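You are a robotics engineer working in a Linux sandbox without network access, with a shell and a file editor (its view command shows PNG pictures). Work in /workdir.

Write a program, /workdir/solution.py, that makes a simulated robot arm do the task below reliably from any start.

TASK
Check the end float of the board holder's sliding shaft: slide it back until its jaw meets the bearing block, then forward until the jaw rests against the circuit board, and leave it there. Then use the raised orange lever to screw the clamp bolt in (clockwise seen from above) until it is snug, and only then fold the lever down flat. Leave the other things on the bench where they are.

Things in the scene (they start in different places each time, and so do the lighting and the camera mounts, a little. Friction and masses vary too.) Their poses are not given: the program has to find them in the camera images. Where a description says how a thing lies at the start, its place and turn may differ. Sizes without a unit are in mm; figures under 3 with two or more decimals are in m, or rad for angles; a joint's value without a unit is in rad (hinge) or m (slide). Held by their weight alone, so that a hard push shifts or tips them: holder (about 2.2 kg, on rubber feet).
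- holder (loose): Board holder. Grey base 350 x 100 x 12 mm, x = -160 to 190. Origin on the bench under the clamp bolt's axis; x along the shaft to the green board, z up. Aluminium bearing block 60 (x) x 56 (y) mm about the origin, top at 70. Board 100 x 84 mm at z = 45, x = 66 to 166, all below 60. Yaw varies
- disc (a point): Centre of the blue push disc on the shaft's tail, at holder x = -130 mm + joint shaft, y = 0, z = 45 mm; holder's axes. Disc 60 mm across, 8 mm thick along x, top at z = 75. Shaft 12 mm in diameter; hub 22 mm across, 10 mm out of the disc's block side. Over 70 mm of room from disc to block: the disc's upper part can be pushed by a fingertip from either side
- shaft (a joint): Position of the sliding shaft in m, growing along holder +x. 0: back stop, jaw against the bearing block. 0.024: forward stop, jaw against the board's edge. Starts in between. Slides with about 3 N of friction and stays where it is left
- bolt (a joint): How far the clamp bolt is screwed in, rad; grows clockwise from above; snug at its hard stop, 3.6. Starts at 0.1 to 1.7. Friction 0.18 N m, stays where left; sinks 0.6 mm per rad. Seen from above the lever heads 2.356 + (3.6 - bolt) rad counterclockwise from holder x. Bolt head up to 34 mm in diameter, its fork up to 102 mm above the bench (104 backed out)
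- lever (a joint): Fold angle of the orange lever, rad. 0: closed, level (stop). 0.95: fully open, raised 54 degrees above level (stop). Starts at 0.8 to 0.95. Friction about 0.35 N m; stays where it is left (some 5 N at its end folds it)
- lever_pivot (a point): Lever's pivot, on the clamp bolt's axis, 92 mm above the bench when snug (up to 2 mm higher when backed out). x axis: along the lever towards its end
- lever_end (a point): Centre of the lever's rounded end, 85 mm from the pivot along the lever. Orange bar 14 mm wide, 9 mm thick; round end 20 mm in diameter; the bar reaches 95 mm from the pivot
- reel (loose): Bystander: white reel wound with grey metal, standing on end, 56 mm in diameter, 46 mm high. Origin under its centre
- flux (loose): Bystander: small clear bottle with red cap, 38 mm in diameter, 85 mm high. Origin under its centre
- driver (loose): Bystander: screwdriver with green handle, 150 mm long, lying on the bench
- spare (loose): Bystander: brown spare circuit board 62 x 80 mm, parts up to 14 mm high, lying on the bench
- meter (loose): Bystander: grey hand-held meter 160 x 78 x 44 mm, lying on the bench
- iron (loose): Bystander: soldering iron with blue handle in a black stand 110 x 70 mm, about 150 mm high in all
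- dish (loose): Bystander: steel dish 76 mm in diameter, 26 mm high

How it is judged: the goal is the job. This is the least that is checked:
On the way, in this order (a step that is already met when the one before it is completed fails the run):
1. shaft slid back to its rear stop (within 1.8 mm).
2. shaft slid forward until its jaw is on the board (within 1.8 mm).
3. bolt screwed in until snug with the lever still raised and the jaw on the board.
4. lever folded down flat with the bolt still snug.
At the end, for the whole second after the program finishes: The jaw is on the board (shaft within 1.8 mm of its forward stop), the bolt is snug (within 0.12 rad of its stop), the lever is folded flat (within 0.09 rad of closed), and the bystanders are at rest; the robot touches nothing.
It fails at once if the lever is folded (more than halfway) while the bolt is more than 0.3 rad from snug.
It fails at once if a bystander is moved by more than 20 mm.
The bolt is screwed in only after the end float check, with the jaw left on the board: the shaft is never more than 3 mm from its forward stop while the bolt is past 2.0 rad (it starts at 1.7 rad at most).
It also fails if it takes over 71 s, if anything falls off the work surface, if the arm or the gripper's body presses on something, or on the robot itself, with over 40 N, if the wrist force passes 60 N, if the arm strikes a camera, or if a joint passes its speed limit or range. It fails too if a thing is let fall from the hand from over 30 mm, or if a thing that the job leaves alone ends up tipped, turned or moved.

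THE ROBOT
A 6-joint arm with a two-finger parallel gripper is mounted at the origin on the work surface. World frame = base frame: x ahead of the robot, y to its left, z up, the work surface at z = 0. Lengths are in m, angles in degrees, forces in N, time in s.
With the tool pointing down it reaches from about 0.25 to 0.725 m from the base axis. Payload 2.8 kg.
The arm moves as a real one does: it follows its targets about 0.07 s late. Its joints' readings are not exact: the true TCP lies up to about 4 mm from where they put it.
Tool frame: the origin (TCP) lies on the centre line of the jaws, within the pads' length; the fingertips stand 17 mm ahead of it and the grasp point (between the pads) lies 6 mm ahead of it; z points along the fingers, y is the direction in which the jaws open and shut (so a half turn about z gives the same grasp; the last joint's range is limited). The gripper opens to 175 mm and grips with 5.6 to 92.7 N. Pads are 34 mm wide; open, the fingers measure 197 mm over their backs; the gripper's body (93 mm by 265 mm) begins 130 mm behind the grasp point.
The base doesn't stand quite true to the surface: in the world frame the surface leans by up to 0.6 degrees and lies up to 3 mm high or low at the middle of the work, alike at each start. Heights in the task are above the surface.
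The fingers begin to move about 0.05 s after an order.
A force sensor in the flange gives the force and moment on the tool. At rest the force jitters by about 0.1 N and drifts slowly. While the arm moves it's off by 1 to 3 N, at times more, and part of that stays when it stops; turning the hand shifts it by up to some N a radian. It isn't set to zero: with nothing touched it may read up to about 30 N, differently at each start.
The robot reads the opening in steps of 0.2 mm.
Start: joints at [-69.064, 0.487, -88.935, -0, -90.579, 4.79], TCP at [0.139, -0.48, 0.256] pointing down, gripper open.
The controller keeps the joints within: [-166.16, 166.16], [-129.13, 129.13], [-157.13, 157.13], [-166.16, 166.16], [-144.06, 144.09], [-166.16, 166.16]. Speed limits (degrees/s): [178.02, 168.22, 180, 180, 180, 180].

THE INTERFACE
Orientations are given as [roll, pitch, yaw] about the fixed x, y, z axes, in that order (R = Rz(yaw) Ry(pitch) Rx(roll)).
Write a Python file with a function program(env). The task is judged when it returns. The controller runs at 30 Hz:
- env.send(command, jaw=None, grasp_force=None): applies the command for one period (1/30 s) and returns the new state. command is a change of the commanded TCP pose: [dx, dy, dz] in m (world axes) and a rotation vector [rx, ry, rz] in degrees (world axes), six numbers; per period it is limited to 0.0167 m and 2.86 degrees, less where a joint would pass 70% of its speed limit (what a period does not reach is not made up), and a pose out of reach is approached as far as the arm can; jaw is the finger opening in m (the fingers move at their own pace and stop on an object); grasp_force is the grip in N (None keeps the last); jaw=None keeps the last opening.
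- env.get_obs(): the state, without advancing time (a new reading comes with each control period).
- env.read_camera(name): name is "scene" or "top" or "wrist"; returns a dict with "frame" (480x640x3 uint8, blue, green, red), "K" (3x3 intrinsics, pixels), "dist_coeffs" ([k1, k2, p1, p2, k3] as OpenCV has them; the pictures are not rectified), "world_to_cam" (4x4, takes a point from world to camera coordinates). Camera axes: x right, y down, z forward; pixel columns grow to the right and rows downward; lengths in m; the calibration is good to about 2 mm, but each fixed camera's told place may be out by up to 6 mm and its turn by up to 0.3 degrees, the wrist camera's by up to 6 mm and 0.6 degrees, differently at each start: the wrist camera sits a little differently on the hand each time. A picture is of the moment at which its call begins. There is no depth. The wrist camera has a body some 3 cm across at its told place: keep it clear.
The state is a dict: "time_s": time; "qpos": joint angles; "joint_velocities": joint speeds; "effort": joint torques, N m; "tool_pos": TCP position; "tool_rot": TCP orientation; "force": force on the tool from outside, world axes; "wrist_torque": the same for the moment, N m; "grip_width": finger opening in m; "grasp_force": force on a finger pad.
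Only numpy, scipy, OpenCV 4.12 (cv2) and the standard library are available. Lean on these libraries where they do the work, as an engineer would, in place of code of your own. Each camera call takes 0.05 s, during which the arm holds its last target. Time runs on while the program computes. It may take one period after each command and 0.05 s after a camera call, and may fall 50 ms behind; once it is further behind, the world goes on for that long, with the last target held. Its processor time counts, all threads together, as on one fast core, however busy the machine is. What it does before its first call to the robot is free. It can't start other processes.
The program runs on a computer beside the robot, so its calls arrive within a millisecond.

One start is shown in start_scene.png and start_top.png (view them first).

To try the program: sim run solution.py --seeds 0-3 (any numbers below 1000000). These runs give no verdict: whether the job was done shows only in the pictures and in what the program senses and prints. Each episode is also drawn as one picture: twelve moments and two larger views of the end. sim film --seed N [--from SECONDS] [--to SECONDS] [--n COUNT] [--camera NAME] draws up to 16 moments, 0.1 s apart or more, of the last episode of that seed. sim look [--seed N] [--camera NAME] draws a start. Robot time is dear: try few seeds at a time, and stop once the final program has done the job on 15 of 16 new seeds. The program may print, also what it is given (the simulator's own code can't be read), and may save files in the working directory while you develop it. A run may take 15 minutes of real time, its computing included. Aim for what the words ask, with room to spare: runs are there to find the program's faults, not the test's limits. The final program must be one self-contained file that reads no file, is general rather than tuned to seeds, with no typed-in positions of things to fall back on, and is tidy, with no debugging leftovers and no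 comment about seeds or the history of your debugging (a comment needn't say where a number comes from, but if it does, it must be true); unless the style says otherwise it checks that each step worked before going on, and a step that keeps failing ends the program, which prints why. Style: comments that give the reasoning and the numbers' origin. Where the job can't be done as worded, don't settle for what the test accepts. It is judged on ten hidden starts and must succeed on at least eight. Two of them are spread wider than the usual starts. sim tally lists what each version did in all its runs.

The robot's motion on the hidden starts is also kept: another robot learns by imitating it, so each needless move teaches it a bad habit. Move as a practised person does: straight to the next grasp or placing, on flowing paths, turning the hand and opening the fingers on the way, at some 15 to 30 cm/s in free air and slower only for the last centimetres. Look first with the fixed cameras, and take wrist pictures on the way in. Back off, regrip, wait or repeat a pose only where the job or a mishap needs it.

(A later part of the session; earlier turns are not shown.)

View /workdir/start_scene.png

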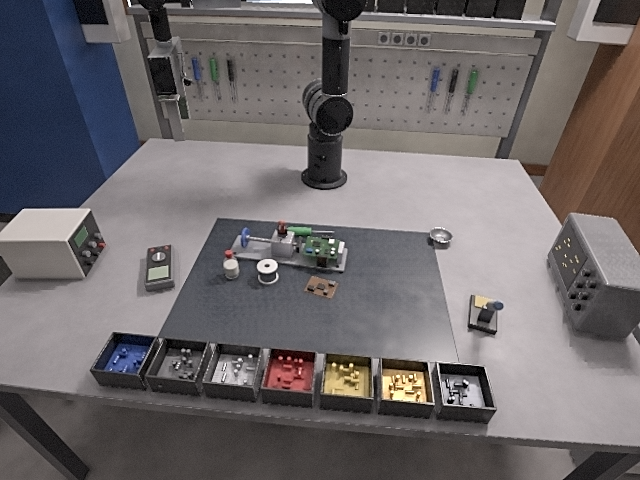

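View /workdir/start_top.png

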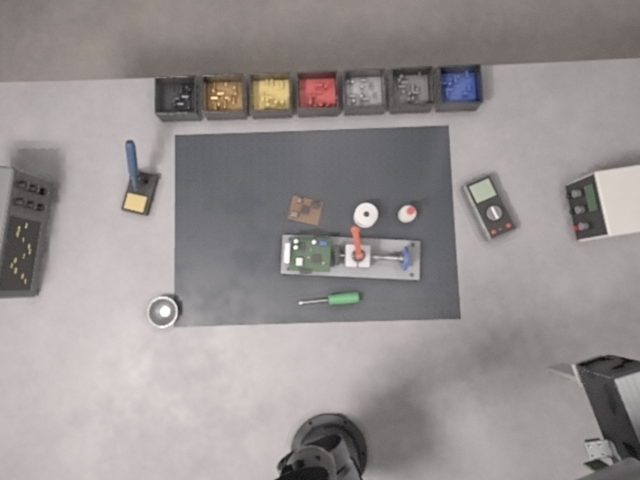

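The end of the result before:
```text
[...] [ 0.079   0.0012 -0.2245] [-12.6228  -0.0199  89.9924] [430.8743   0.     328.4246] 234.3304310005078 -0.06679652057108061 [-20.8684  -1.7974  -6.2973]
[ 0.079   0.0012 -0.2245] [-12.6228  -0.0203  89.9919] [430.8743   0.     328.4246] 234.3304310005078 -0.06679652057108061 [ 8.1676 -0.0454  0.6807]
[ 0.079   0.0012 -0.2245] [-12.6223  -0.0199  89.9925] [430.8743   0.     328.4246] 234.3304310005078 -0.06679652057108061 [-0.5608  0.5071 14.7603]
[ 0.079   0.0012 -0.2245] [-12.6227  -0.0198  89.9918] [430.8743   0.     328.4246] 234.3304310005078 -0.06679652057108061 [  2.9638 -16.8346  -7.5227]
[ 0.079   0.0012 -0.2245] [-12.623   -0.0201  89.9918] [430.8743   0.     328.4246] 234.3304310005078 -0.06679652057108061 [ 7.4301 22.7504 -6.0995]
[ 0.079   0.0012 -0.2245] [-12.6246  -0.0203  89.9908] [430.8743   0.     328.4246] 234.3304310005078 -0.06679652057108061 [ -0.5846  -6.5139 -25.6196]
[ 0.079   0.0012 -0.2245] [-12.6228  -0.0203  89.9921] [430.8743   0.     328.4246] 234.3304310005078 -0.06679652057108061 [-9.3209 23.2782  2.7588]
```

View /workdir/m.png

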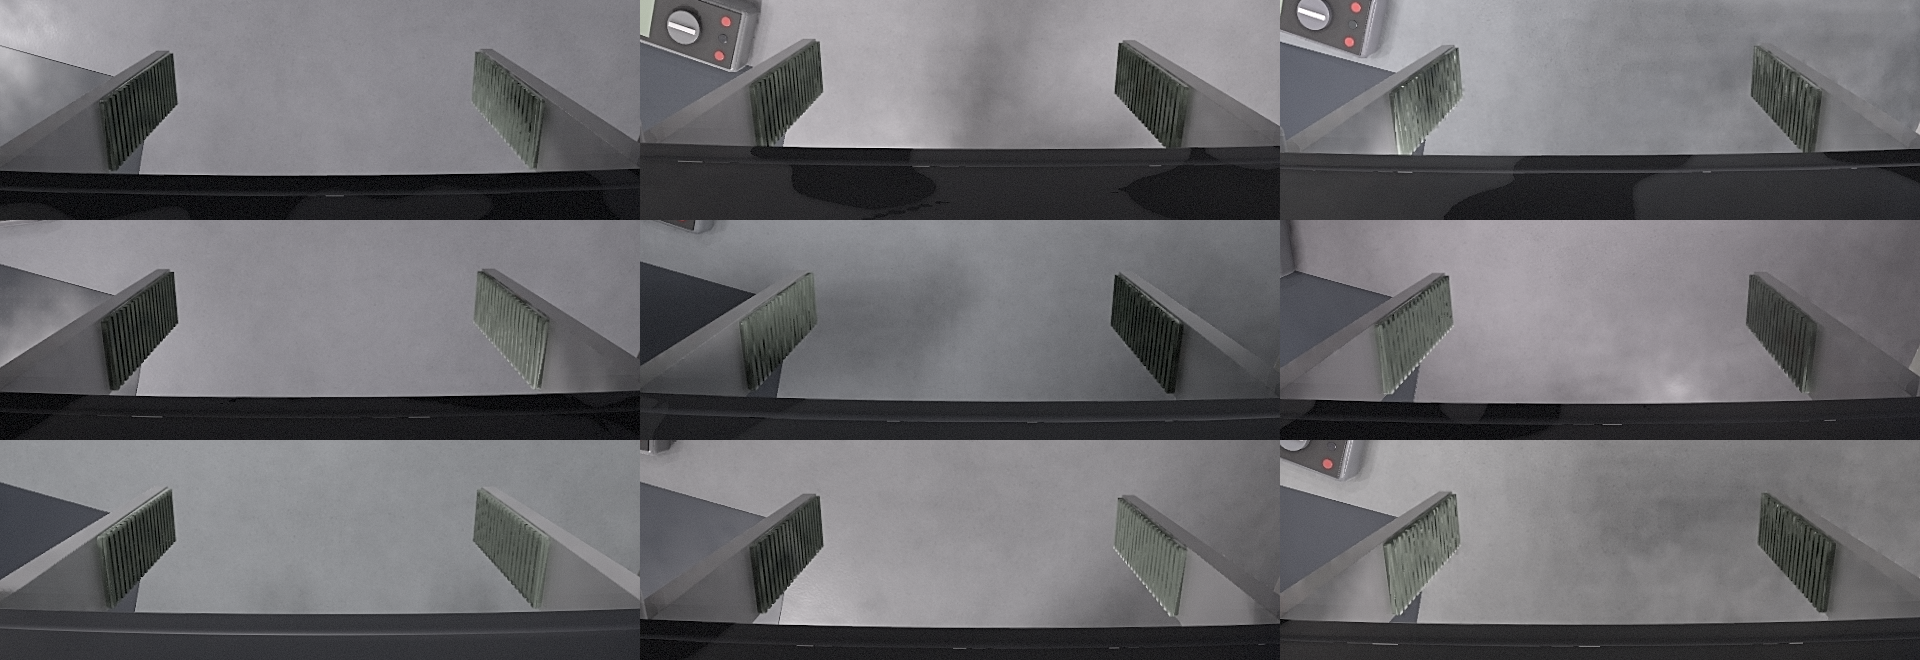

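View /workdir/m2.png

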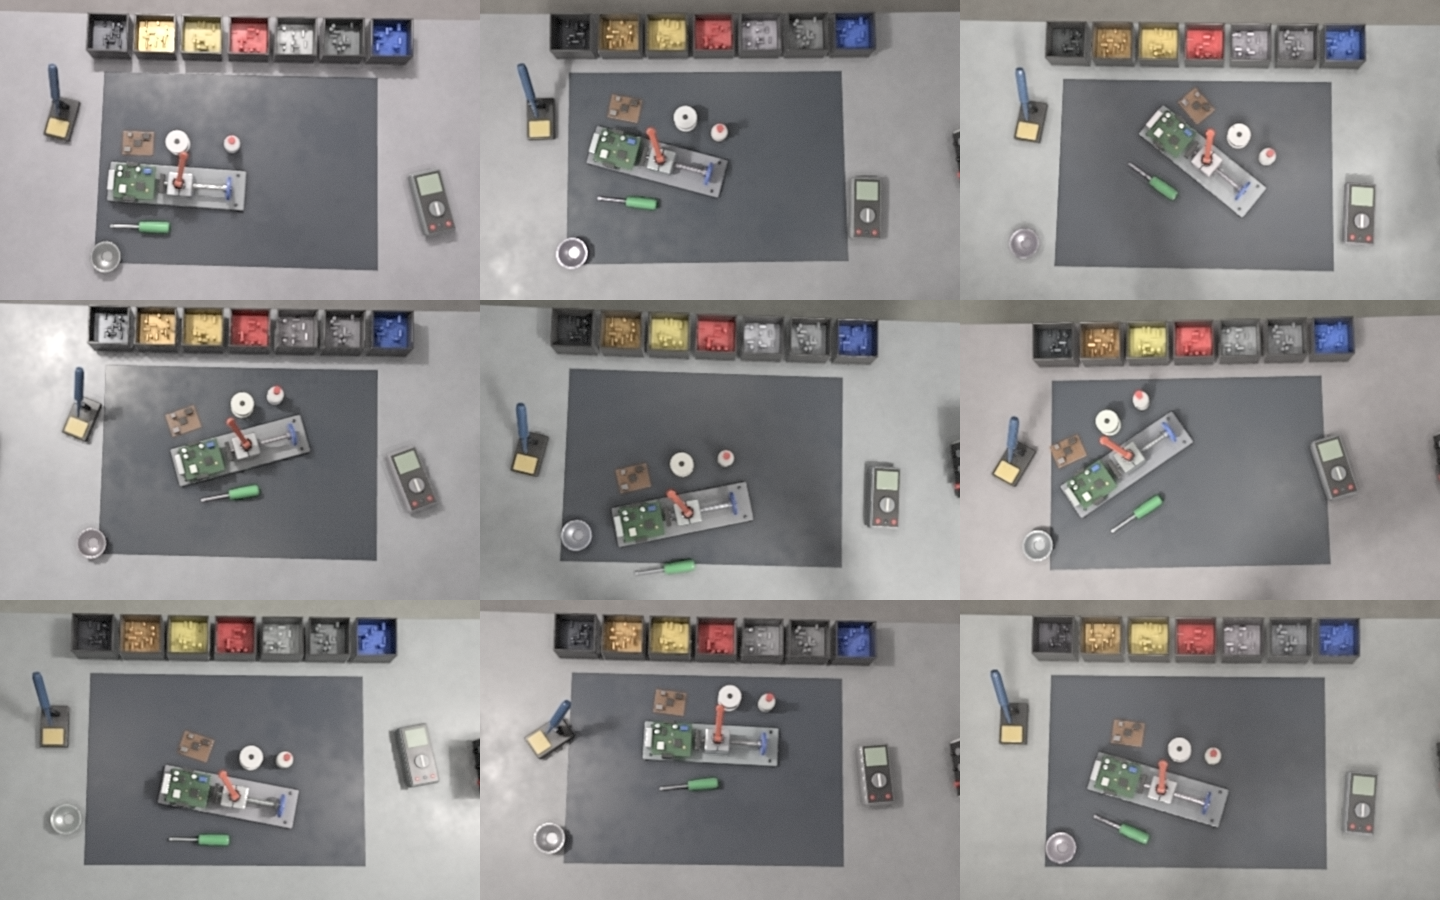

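```bash
cd /workdir; cat > show2.py <<'E'
import cv2,numpy as np,pickle,glob
Ds=[pickle.load(open(f,'rb')) for f in sorted(glob.glob('data/start_*'))]
def gr(f):
    f=cv2.GaussianBlur(f.astype(np.float32),(0,0),1.0); b,g,r=cv2.split(f)
    x=(g-(b+r)/2)/(g+15); x-=np.median(x)
    return np.clip(x*1200+50,0,255).astype(np.uint8)
im=[gr(D['wrist']['frame'])[200:420] for D in Ds]
A=np.vstack([np.hstack(im[i:i+3]) for i in range(0,9,3)])
D=pickle.load(open('data/probe0.pkl','rb'))
def ch(f):
    b,g,r=cv2.split(f.astype(np.float32))
    return [np.clip(x*3+30,0,255).astype(np.uint8) for x in (r-g,g-np.maximum(r,b),b-np.maximum(r,g))]
B=np.hstack([x[60:330] for x in ch(D['shots'][1][1]['frame'])]); C=np.hstack([x[60:330] for x in ch(D['top']['frame'])])
cv2.imwrite('m.png',np.vstack([A,B,C]))
E
python show2.py
```

View /workdir/m.png

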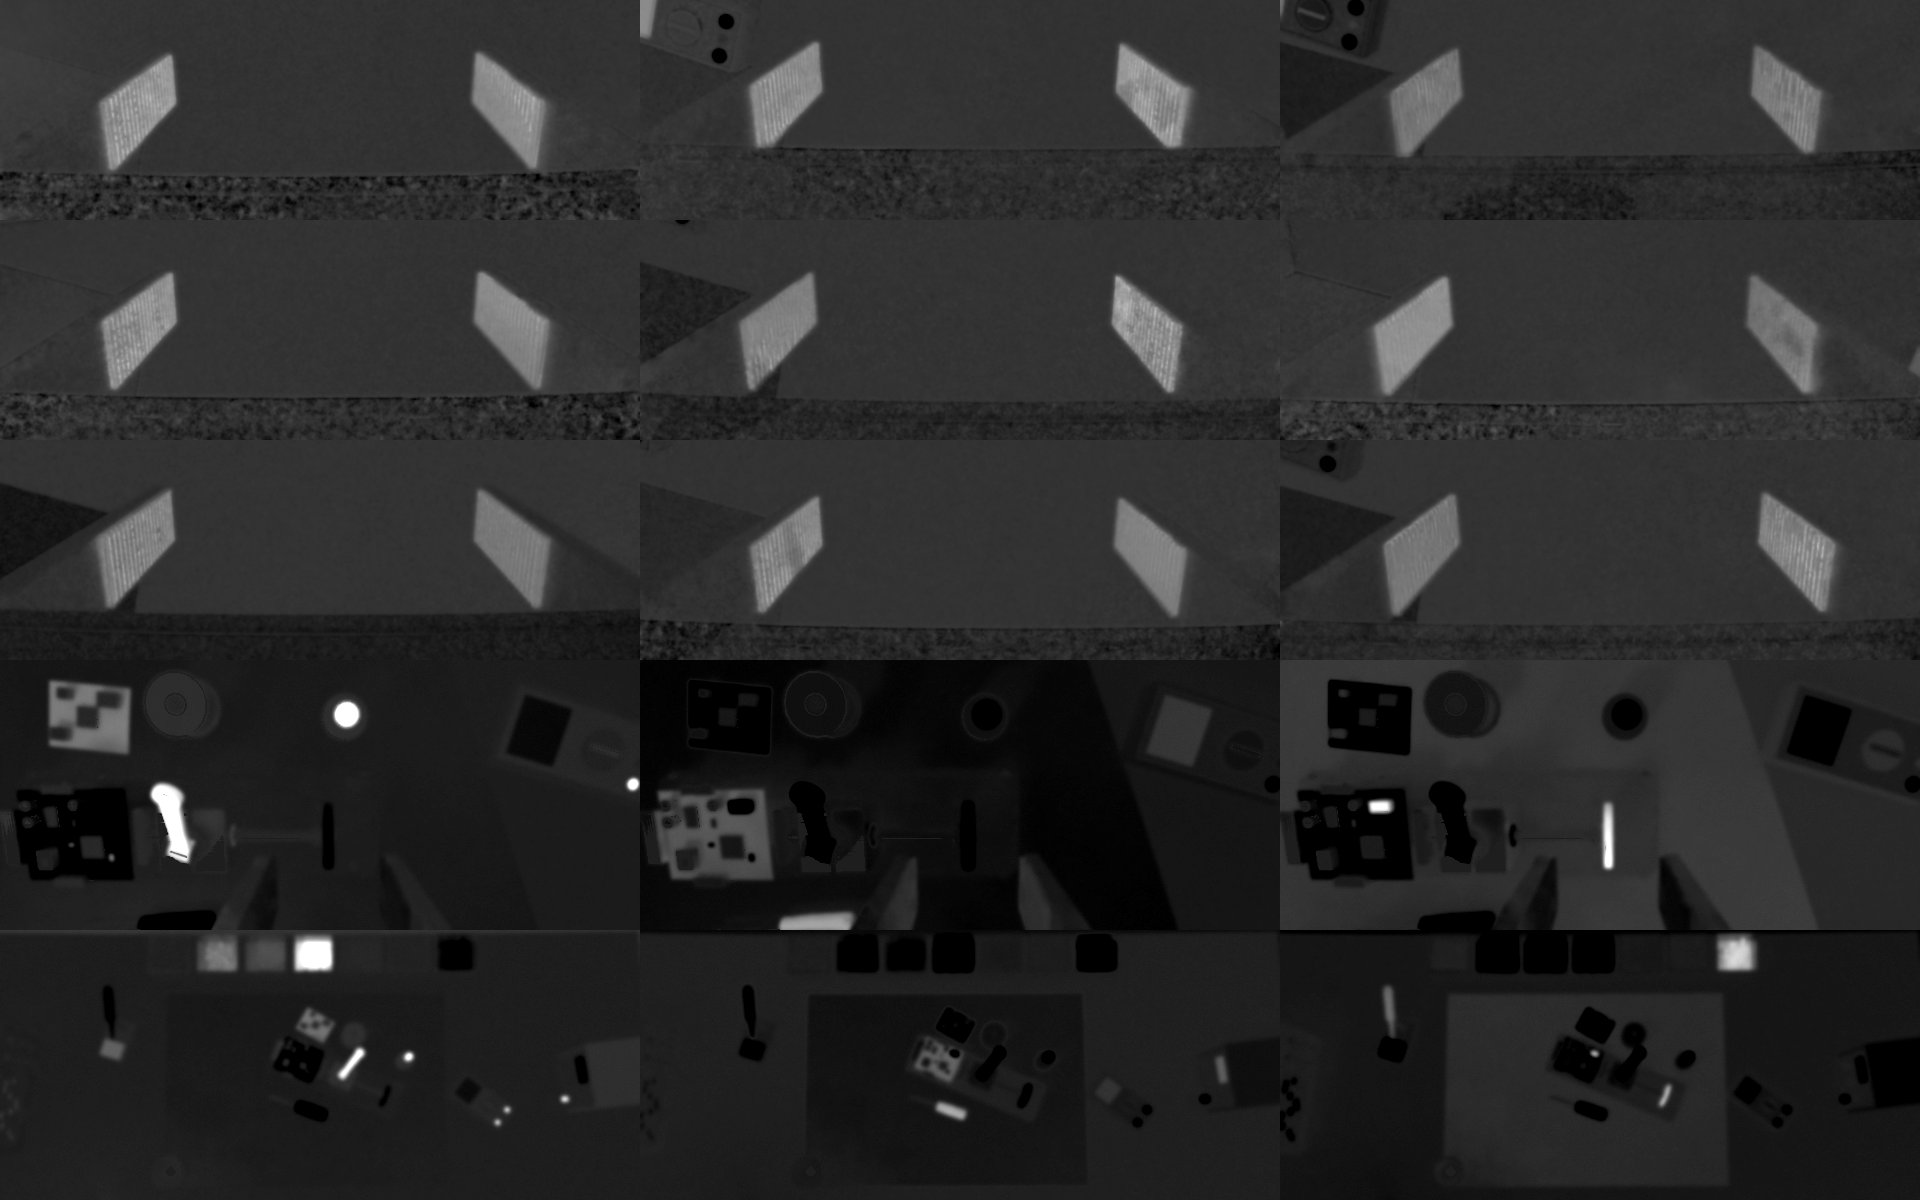

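```bash
cd /workdir; cat > vis.py <<'E'
import cv2
import numpy as np
from scipy.optimize import approx_fprime
from scipy.spatial.transform import Rotation

MM = 1e-3
DEG = np.pi / 180

# ---- The holder, from the task's description (holder frame, m and rad) ----
SHAFT_TRAVEL = 24 * MM
DISC_X = -130 * MM          # disc centre with the shaft on its back stop
DISC_THICKNESS = 8 * MM
DISC_TOP = 75 * MM
SHAFT_Z = 45 * MM
BOLT_SNUG = 3.6
SNUG_HEADING = 2.356        # the lever's heading at snug
BOLT_SINK = 0.6 * MM        # per rad
PIVOT_Z = 92 * MM           # at snug
LEVER_LENGTH = 85 * MM      # pivot to the centre of the round end
KNOB_WIDTH = 20 * MM        # the round end's diameter

# ---- The hand (tool frame) ----
TIP = 17 * MM
PAD = dict(hw=17*MM, t=3*MM, z0=16*MM, z1=-45*MM)


class Failure(Exception):
    """A step did not work; the message says why."""


def turn(rotvec):
    return cv2.Rodrigues(np.array(rotvec, float))[0]


def box(xs, ys, zs):
    return np.array([[x, y, z] for x in xs for y in ys for z in zs], float)


def cylinder(centre, radius, length, axis):
    """Points on both rims of a cylinder along the x (0) or z (2) axis."""
    a = np.linspace(0, 2 * np.pi, 24, endpoint=False)
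    rims = [np.c_[np.full(a.size, s * length / 2), radius * np.cos(a), radius * np.sin(a)] for s in (-1, 1)]
    return np.roll(np.vstack(rims), axis, axis=1) + centre


BASE = box((-160, 190), (-50, 50), (12,)) * MM
BLOCK = box((-30, 30), (-28, 28), (70,)) * MM
BOARD = box((66, 166), (-42, 42), (45,)) * MM
DISC = cylinder((DISC_X, 0, SHAFT_Z), 30 * MM, DISC_THICKNESS, 0)
BAR = box((12, 80), (-7, 7), (-4.5, 4.5)) * MM
KNOB = cylinder((LEVER_LENGTH, 0, 0), KNOB_WIDTH / 2, 9 * MM, 2)

# Layout of the estimated state.
PLACE, YAW, LEAN = slice(0, 3), 3, slice(4, 6)
SHAFT, BOLT, FOLD = 6, 7, 8
CAM_SHIFT, CAM_TURN = slice(9, 12), slice(12, 15)


def holder_axes(x):
    return turn([*x[LEAN], 0]) @ turn([0, 0, x[YAW]])


def to_world(x, points):
    return np.asarray(points) @ holder_axes(x).T + x[PLACE]


def lever_points(points, bolt, fold):
    """Points given in the lever's frame, in the holder's frame."""
    slack = BOLT_SNUG - bolt
    axes = turn([0, 0, SNUG_HEADING + slack]) @ turn([0, -fold, 0])
    return np.asarray(points) @ axes.T + [0, 0, PIVOT_Z + BOLT_SINK * slack]


def holder_parts(x):
    """The holder as convex parts: name -> (colour channel, world points)."""
    parts = {"base": ("light", BASE), "block": ("light", BLOCK), "board": ("green", BOARD),
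             "disc": ("blue", DISC + [x[SHAFT], 0, 0]),
             "bar": ("orange", lever_points(BAR, x[BOLT], x[FOLD])),
             "knob": ("orange", lever_points(KNOB, x[BOLT], x[FOLD]))}
    axes = holder_axes(x)
    return {name: (colour, p @ axes.T + x[PLACE]) for name, (colour, p) in parts.items()}


class Picture:
    """One camera picture, split into colour channels, with its projection."""

    def __init__(self, shot, mount=None, opening=None):
        self.K = np.array(shot["K"], float)
        self.dist = np.array(shot["dist_coeffs"], float)
        self.world_to_cam = np.array(shot["world_to_cam"], float)
        self.mount, self.opening = mount, opening
        b, g, r = cv2.split(cv2.GaussianBlur(shot["frame"].astype(np.float32), (0, 0), 0.8))
        self.channel = {"light": g, "orange": r - g, "green": g - (r + b) / 2, "blue": b - (r + g) / 2,
                        "pad": 300 * (g - (r + b) / 2) / (g + 15)}

    def project(self, points, x, from_tool=False):
        T = self.mount if from_tool else self.world_to_cam
        p = np.reshape(points, (-1, 3)) @ T[:3, :3].T + T[:3, 3]
        rotvec, shift = (x[CAM_TURN], x[CAM_SHIFT]) if self.mount is not None else (np.zeros(3), np.zeros(3))
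        return cv2.projectPoints(p, rotvec, shift, self.K, self.dist)[0][:, 0]

    def on_plane(self, pixel, z):
        ray = cv2.undistortPoints(np.array([[pixel]], float), self.K, self.dist)[0, 0]
        T = np.linalg.inv(self.world_to_cam)
        d = T[:3, :3] @ [*ray, 1]
        return T[:3, 3] + d * (z - T[2, 3]) / d[2]

    def sample(self, colour, pixels):
        return cv2.remap(self.channel[colour], pixels.astype(np.float32), None, cv2.INTER_LINEAR,
                         borderMode=cv2.BORDER_REPLICATE)

    def pad_parts(self, x=None):
        half = self.opening / 2
        hw,t,z0,z1=PAD.values()
        to_world = np.linalg.inv(self.world_to_cam) @ self.mount
        return {side: ("pad", box((-hw, hw), (s * half, s * (half + t)), (z1, z0)) @ to_world[:3, :3].T + to_world[:3, 3])
                for side, s in (("left", -1), ("right", 1))}

    def hand_mask(self, x):
        mask = np.zeros((480, 640), np.uint8)
        if self.mount is not None:
            mask[335:] = 1
            half = self.opening / 2
            for s in (-1, 1):
                finger = box((-21 * MM, 21 * MM), (s * (half - 2 * MM), s * (half + 14 * MM)), (-110 * MM, TIP + 2 * MM))
                cv2.fillConvexPoly(mask, cv2.convexHull(self.project(finger, x, True).astype(np.int32)), 1)
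        return mask


def outline(pic, x, points, spacing):
    """Evenly spaced spots on a convex part's outline: weights on its points, and outward normals."""
    uv = pic.project(points, x)
    a = cv2.convexHull(uv.astype(np.float32), returnPoints=False)[:, 0]
    b = np.roll(a, -1)
    side = uv[b] - uv[a]
    length = np.linalg.norm(side, axis=1)
    ends = np.cumsum(length)
    s = np.arange(spacing / 2, ends[-1], spacing)
    k = np.searchsorted(ends, s)
    t = 1 - (ends[k] - s) / length[k]
    mix = np.zeros((s.size, len(points)))
    mix[np.arange(s.size), a[k]] = 1 - t
    mix[np.arange(s.size), b[k]] = t
    return mix, side[k][:, ::-1] * [1, -1] / length[k, None], uv[a]


def match_edges(pic, x, parts, reach, hidden):
    """Look along each outline's normals for the steepest fall of the part's colour."""
    steps = np.arange(-reach - 1, reach + 1.01, 0.5)
    found = {}
    hidden = hidden.copy()
    for name in reversed(parts):   # front parts first: they hide those behind
        colour, points = parts[name]
        mix, normal, hull = outline(pic, x, points, 8 if name == "base" else 4)
        uv = pic.project(mix @ points, x)
        profile = pic.sample(colour, uv[:, None] + steps[:, None] * normal[:, None])
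        fall = (profile[:, :-2] - profile[:, 2:])
        k = fall[:, 1:-1].argmax(1) + 1
        before, peak, after = (fall[np.arange(k.size), k + d] for d in (-1, 0, 1))
        offset = steps[k + 1] + 0.25 * (before - after) / np.minimum(before - 2 * peak + after, -1e-6)
        col, row = np.clip(uv.round().astype(int), 0, [639, 479]).T
        seen = (hidden[row, col] == 0) & (np.minimum(uv, [639, 479] - uv).min(1) > reach)
        good = seen & (peak > 3) & (peak >= np.maximum(before, after))
        found[name] = (mix[good], normal[good], (uv + offset[:, None] * normal)[good], seen.sum())
        cv2.fillConvexPoly(hidden, hull.round().astype(np.int32), 1)
        cv2.polylines(hidden, [hull.round().astype(np.int32)], True, 1, 3)
    return found


def fit(pic, parts_of, start, mean, cov, reaches, hidden):
    x, prior = start.copy(), np.linalg.inv(cov)
    for reach in reaches:
        found = match_edges(pic, x, parts_of(x), reach, hidden)
        normal, edge = (np.vstack([f[i] for f in found.values()]) for i in (1, 2))
        if len(edge) < 20:
            return x, cov, dict.fromkeys(found, 0.0)

        def miss(y):
            parts = parts_of(y)
            spots = np.vstack([f[0] @ parts[name][1] for name, f in found.items()])
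            return ((pic.project(spots, y) - edge) * normal).sum(1)

        r, J = miss(x), approx_fprime(x, miss, 1e-6)
        step = np.zeros(x.size)
        for _ in range(5):
            w = 1 / (1 + ((r + J @ step) / (reach / 4)) ** 2) / EDGE_SIGMA ** 2
            info = prior + J.T * w @ J
            step = np.linalg.solve(info, prior @ (mean - x) - J.T * w @ r)
        x += step
    close = np.split(abs(r + J @ step) < 1.5, np.cumsum([len(f[1]) for f in found.values()])[:-1])
    fit.last=(found,np.split(r+J@step, np.cumsum([len(f[1]) for f in found.values()])[:-1]))
    return x, np.linalg.inv(info), {name: c.sum() / max(f[3], 1) for (name, f), c in zip(found.items(), close)}

EDGE_SIGMA = 1.5


def find_holder(pic):
    """Coarse state from the top picture."""
    x = np.zeros(15)
    x[SHAFT], x[BOLT], x[FOLD] = SHAFT_TRAVEL / 2, 0.9, 0.875
    green = cv2.morphologyEx((pic.channel["green"] > 12).astype(np.uint8), cv2.MORPH_CLOSE, np.ones((5, 5)))
    yaws = np.arange(0, 2 * np.pi, 2 * DEG)
    along = np.c_[np.cos(yaws), np.sin(yaws), 0 * yaws]
    best = 0
    for blob in cv2.findContours(green, cv2.RETR_EXTERNAL, cv2.CHAIN_APPROX_SIMPLE)[0]:
        if cv2.contourArea(blob) < 400:
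            continue
        origins = pic.on_plane(cv2.minAreaRect(blob)[0], SHAFT_Z) * [1, 1, 0] - BOARD[:, 0].mean() * along

        def strongest(colour, xs, z):
            points = origins[:, None] + along[:, None] * xs[:, None] + [0, 0, z]
            return pic.sample(colour, pic.project(points, x).reshape(yaws.size, -1, 2)).max(1)

        score = np.minimum(strongest("orange", np.linspace(-10, 10, 5) * MM, PIVOT_Z),
                           strongest("blue", DISC_X + np.linspace(-10, 34, 12) * MM, 60 * MM))
        score = np.convolve(np.tile(score, 3), np.hanning(9) / 4, "same")[yaws.size:2 * yaws.size]
        if score.max() > best:
            best, x[PLACE], x[YAW] = score.max(), origins[score.argmax()], yaws[score.argmax()]
    if best < 15:
        raise Failure("no holder (green board, orange lever and blue disc in line) in the top picture")
    bolts = np.arange(-0.1, 1.9, 0.05)
    spine = np.outer(np.linspace(0.3, 1, 8), [LEVER_LENGTH, 0, 0])
    levers = to_world(x, [lever_points(spine, b, x[FOLD]) for b in bolts])
    x[BOLT] = bolts[pic.sample("orange", pic.project(levers, x).reshape(bolts.size, -1, 2)).mean(1).argmax()]
    return x, best

SIGMA = np.array([8*MM, 8*MM, 3*MM, 2*DEG, .4*DEG, .4*DEG, 8*MM, .2, .05] + [4*MM]*3 + [.4*DEG]*3)
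E
cat > t1.py <<'E'
from vis import *
import pickle,glob,time
np.set_printoptions(precision=2,suppress=True,linewidth=200)
U=np.array([MM]*3+[DEG]*3+[MM,1,1]+[MM]*3+[DEG]*3)
def mount(o,c):
    T=np.eye(4);T[:3,:3]=Rotation.from_euler('xyz',o['tool_rot'],degrees=True).as_matrix();T[:3,3]=o['tool_pos']
    return c['world_to_cam']@T
def draw(frame,pic,x,parts,s=3):
    im=cv2.resize(frame,None,fx=s,fy=s,interpolation=cv2.INTER_CUBIC)
    for n,(c,p) in parts.items():
        mix,_,_=outline(pic,x,p,2); 
        for u in pic.project(mix@p,x): cv2.circle(im,tuple(((u+.5)*s-.5).round().astype(int).tolist()),1,(0,255,255),-1)
    return im
def Q(q): return ' '.join(f'{k}:{v:.2f}' for k,v in q.items())
Z=np.zeros((480,640),np.uint8)
if __name__=='__main__':
  ims=[];ims2=[]
  for f in sorted(glob.glob('data/start_*')):
    D=pickle.load(open(f,'rb')); t=time.process_time()
    pic=Picture(D['top']); x0,b=find_holder(pic)
    x,C,q=fit(pic,holder_parts,x0,x0,np.diag(SIGMA**2),(5,4,3,2),Z)
    print(round(b),(x0/U)[:9],(x/U)[:9],Q(q),round(time.process_time()-t,3))
    u,v=pic.project(x[:3],x)[0].astype(int); ims.append(draw(D['top']['frame'],pic,x,holder_parts(x))[3*v-200:3*v+200,3*u-300:3*u+300])
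    w=Picture(D['wrist'],mount(D['o0'],D['wrist']),D['o0']['grip_width'])
    x,C,q=fit(w,w.pad_parts,x,x,np.diag(SIGMA**2),(20,12,6,3,3),Z); print('    ',(x/U)[9:],Q(q))
    ims2.append(draw(D['wrist']['frame'],w,x,w.pad_parts())[690:1160])
  cv2.imwrite('m.png',np.vstack([np.hstack(ims[i:i+3]) for i in range(0,9,3)]))
  cv2.imwrite('m2.png',np.vstack(ims2[:3]))
E
python t1.py
```

View /workdir/m.png

View /workdir/m2.png

```text
40 [506.29 156.53   0.    88.     0.     0.    12.     1.45   0.88] [508.71 158.07  -0.26  87.64  -0.02   0.05  10.04   1.49   0.86] knob:0.86 bar:0.91 disc:1.00 board:0.46 block:1.00 base:1.00 0.026
     [-0.89  0.74 -1.46 -0.01 -0.13  0.68] right:0.42 left:0.67
44 [562.97 132.74   0.    74.     0.     0.    12.     0.7    0.88] [566.14 133.94  -0.63  74.13  -0.03   0.01  10.88   0.7    0.89] knob:0.86 bar:0.90 disc:0.93 board:0.51 block:1.00 base:1.00 0.02
     [ 1.47 -2.48  2.04  0.   -0.03  0.49] right:0.52 left:0.61
41 [574.82 -11.48   0.    52.     0.     0.    12.     0.65   0.88] [577.37  -9.67  -0.51  51.45   0.01  -0.    12.55   0.68   0.89] knob:1.00 bar:0.91 disc:1.00 board:0.50 block:1.00 base:1.00 0.02
     [-1.16 -1.14  4.14 -0.01  0.1  -0.42] right:0.43 left:0.36
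39 [593.2   -1.31   0.   108.     0.     0.    12.     0.75   0.88] [592.52  -0.53  -0.45 106.61  -0.07  -0.01   7.73   0.78   0.87] knob:0.86 bar:0.91 disc:0.93 board:0.56 block:1.00 base:0.97 0.019
     [ 0.54  1.82 -2.3  -0.08 -0.25 -0.15] right:0.44 left:0.59
31 [440.17  54.72   0.   104.     0.     0.    12.     0.75   0.88] [441.67  55.84  -0.4  102.74  -0.06   0.    13.87   0.72   0.88] knob:0.86 bar:0.90 disc:1.00 board:0.51 block:1.00 base:1.00 0.02
     [-1.93  3.45 -0.85 -0.08  0.09  0.61] right:0.45 left:0.47
52 [583.59 174.65   0.   124.     0.     0.    12.     0.75   0.88] [583.94 175.66  -0.67 123.51   0.     0.04  10.38   0.76   0.89] knob:0.86 bar:0.92 disc:0.93 board:0.62 block:1.00 base:1.00 0.02
     [-3.28  3.99 -1.46 -0.1  -0.25 -0.26] right:0.26 left:0.43
43 [483.01   2.63   0.    80.     0.     0.    12.     0.5    0.88] [485.04   2.75  -0.84  79.45  -0.04  -0.04  10.12   0.46   0.89] knob:0.86 bar:0.90 disc:1.00 board:0.54 block:1.00 base:1.00 0.019
     [ 0.2  -2.85 -4.76  0.03 -0.29  0.17] right:0.42 left:0.64
44 [632.39  -7.86   0.    90.     0.     0.    12.     1.2    0.88] [631.52  -4.92  -0.26  88.18  -0.07   0.02  11.14   1.22   0.88] knob:0.86 bar:0.91 disc:1.00 board:0.53 block:0.90 base:0.95 0.02
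     [ 1.66  5.1   2.04 -0.13 -0.11  0.33] right:0.43 left:0.63
29 [501.78  77.21   0.    74.     0.     0.    12.     1.05   0.88] [503.96  76.63  -0.66  74.29  -0.05  -0.05  14.86   1.07   0.9 ] knob:0.86 bar:0.90 disc:1.00 board:0.49 block:1.00 base:1.00 0.021
     [ 0.37  2.14 -4.2  -0.16  0.13 -0.31] right:0.60 left:0.43
```

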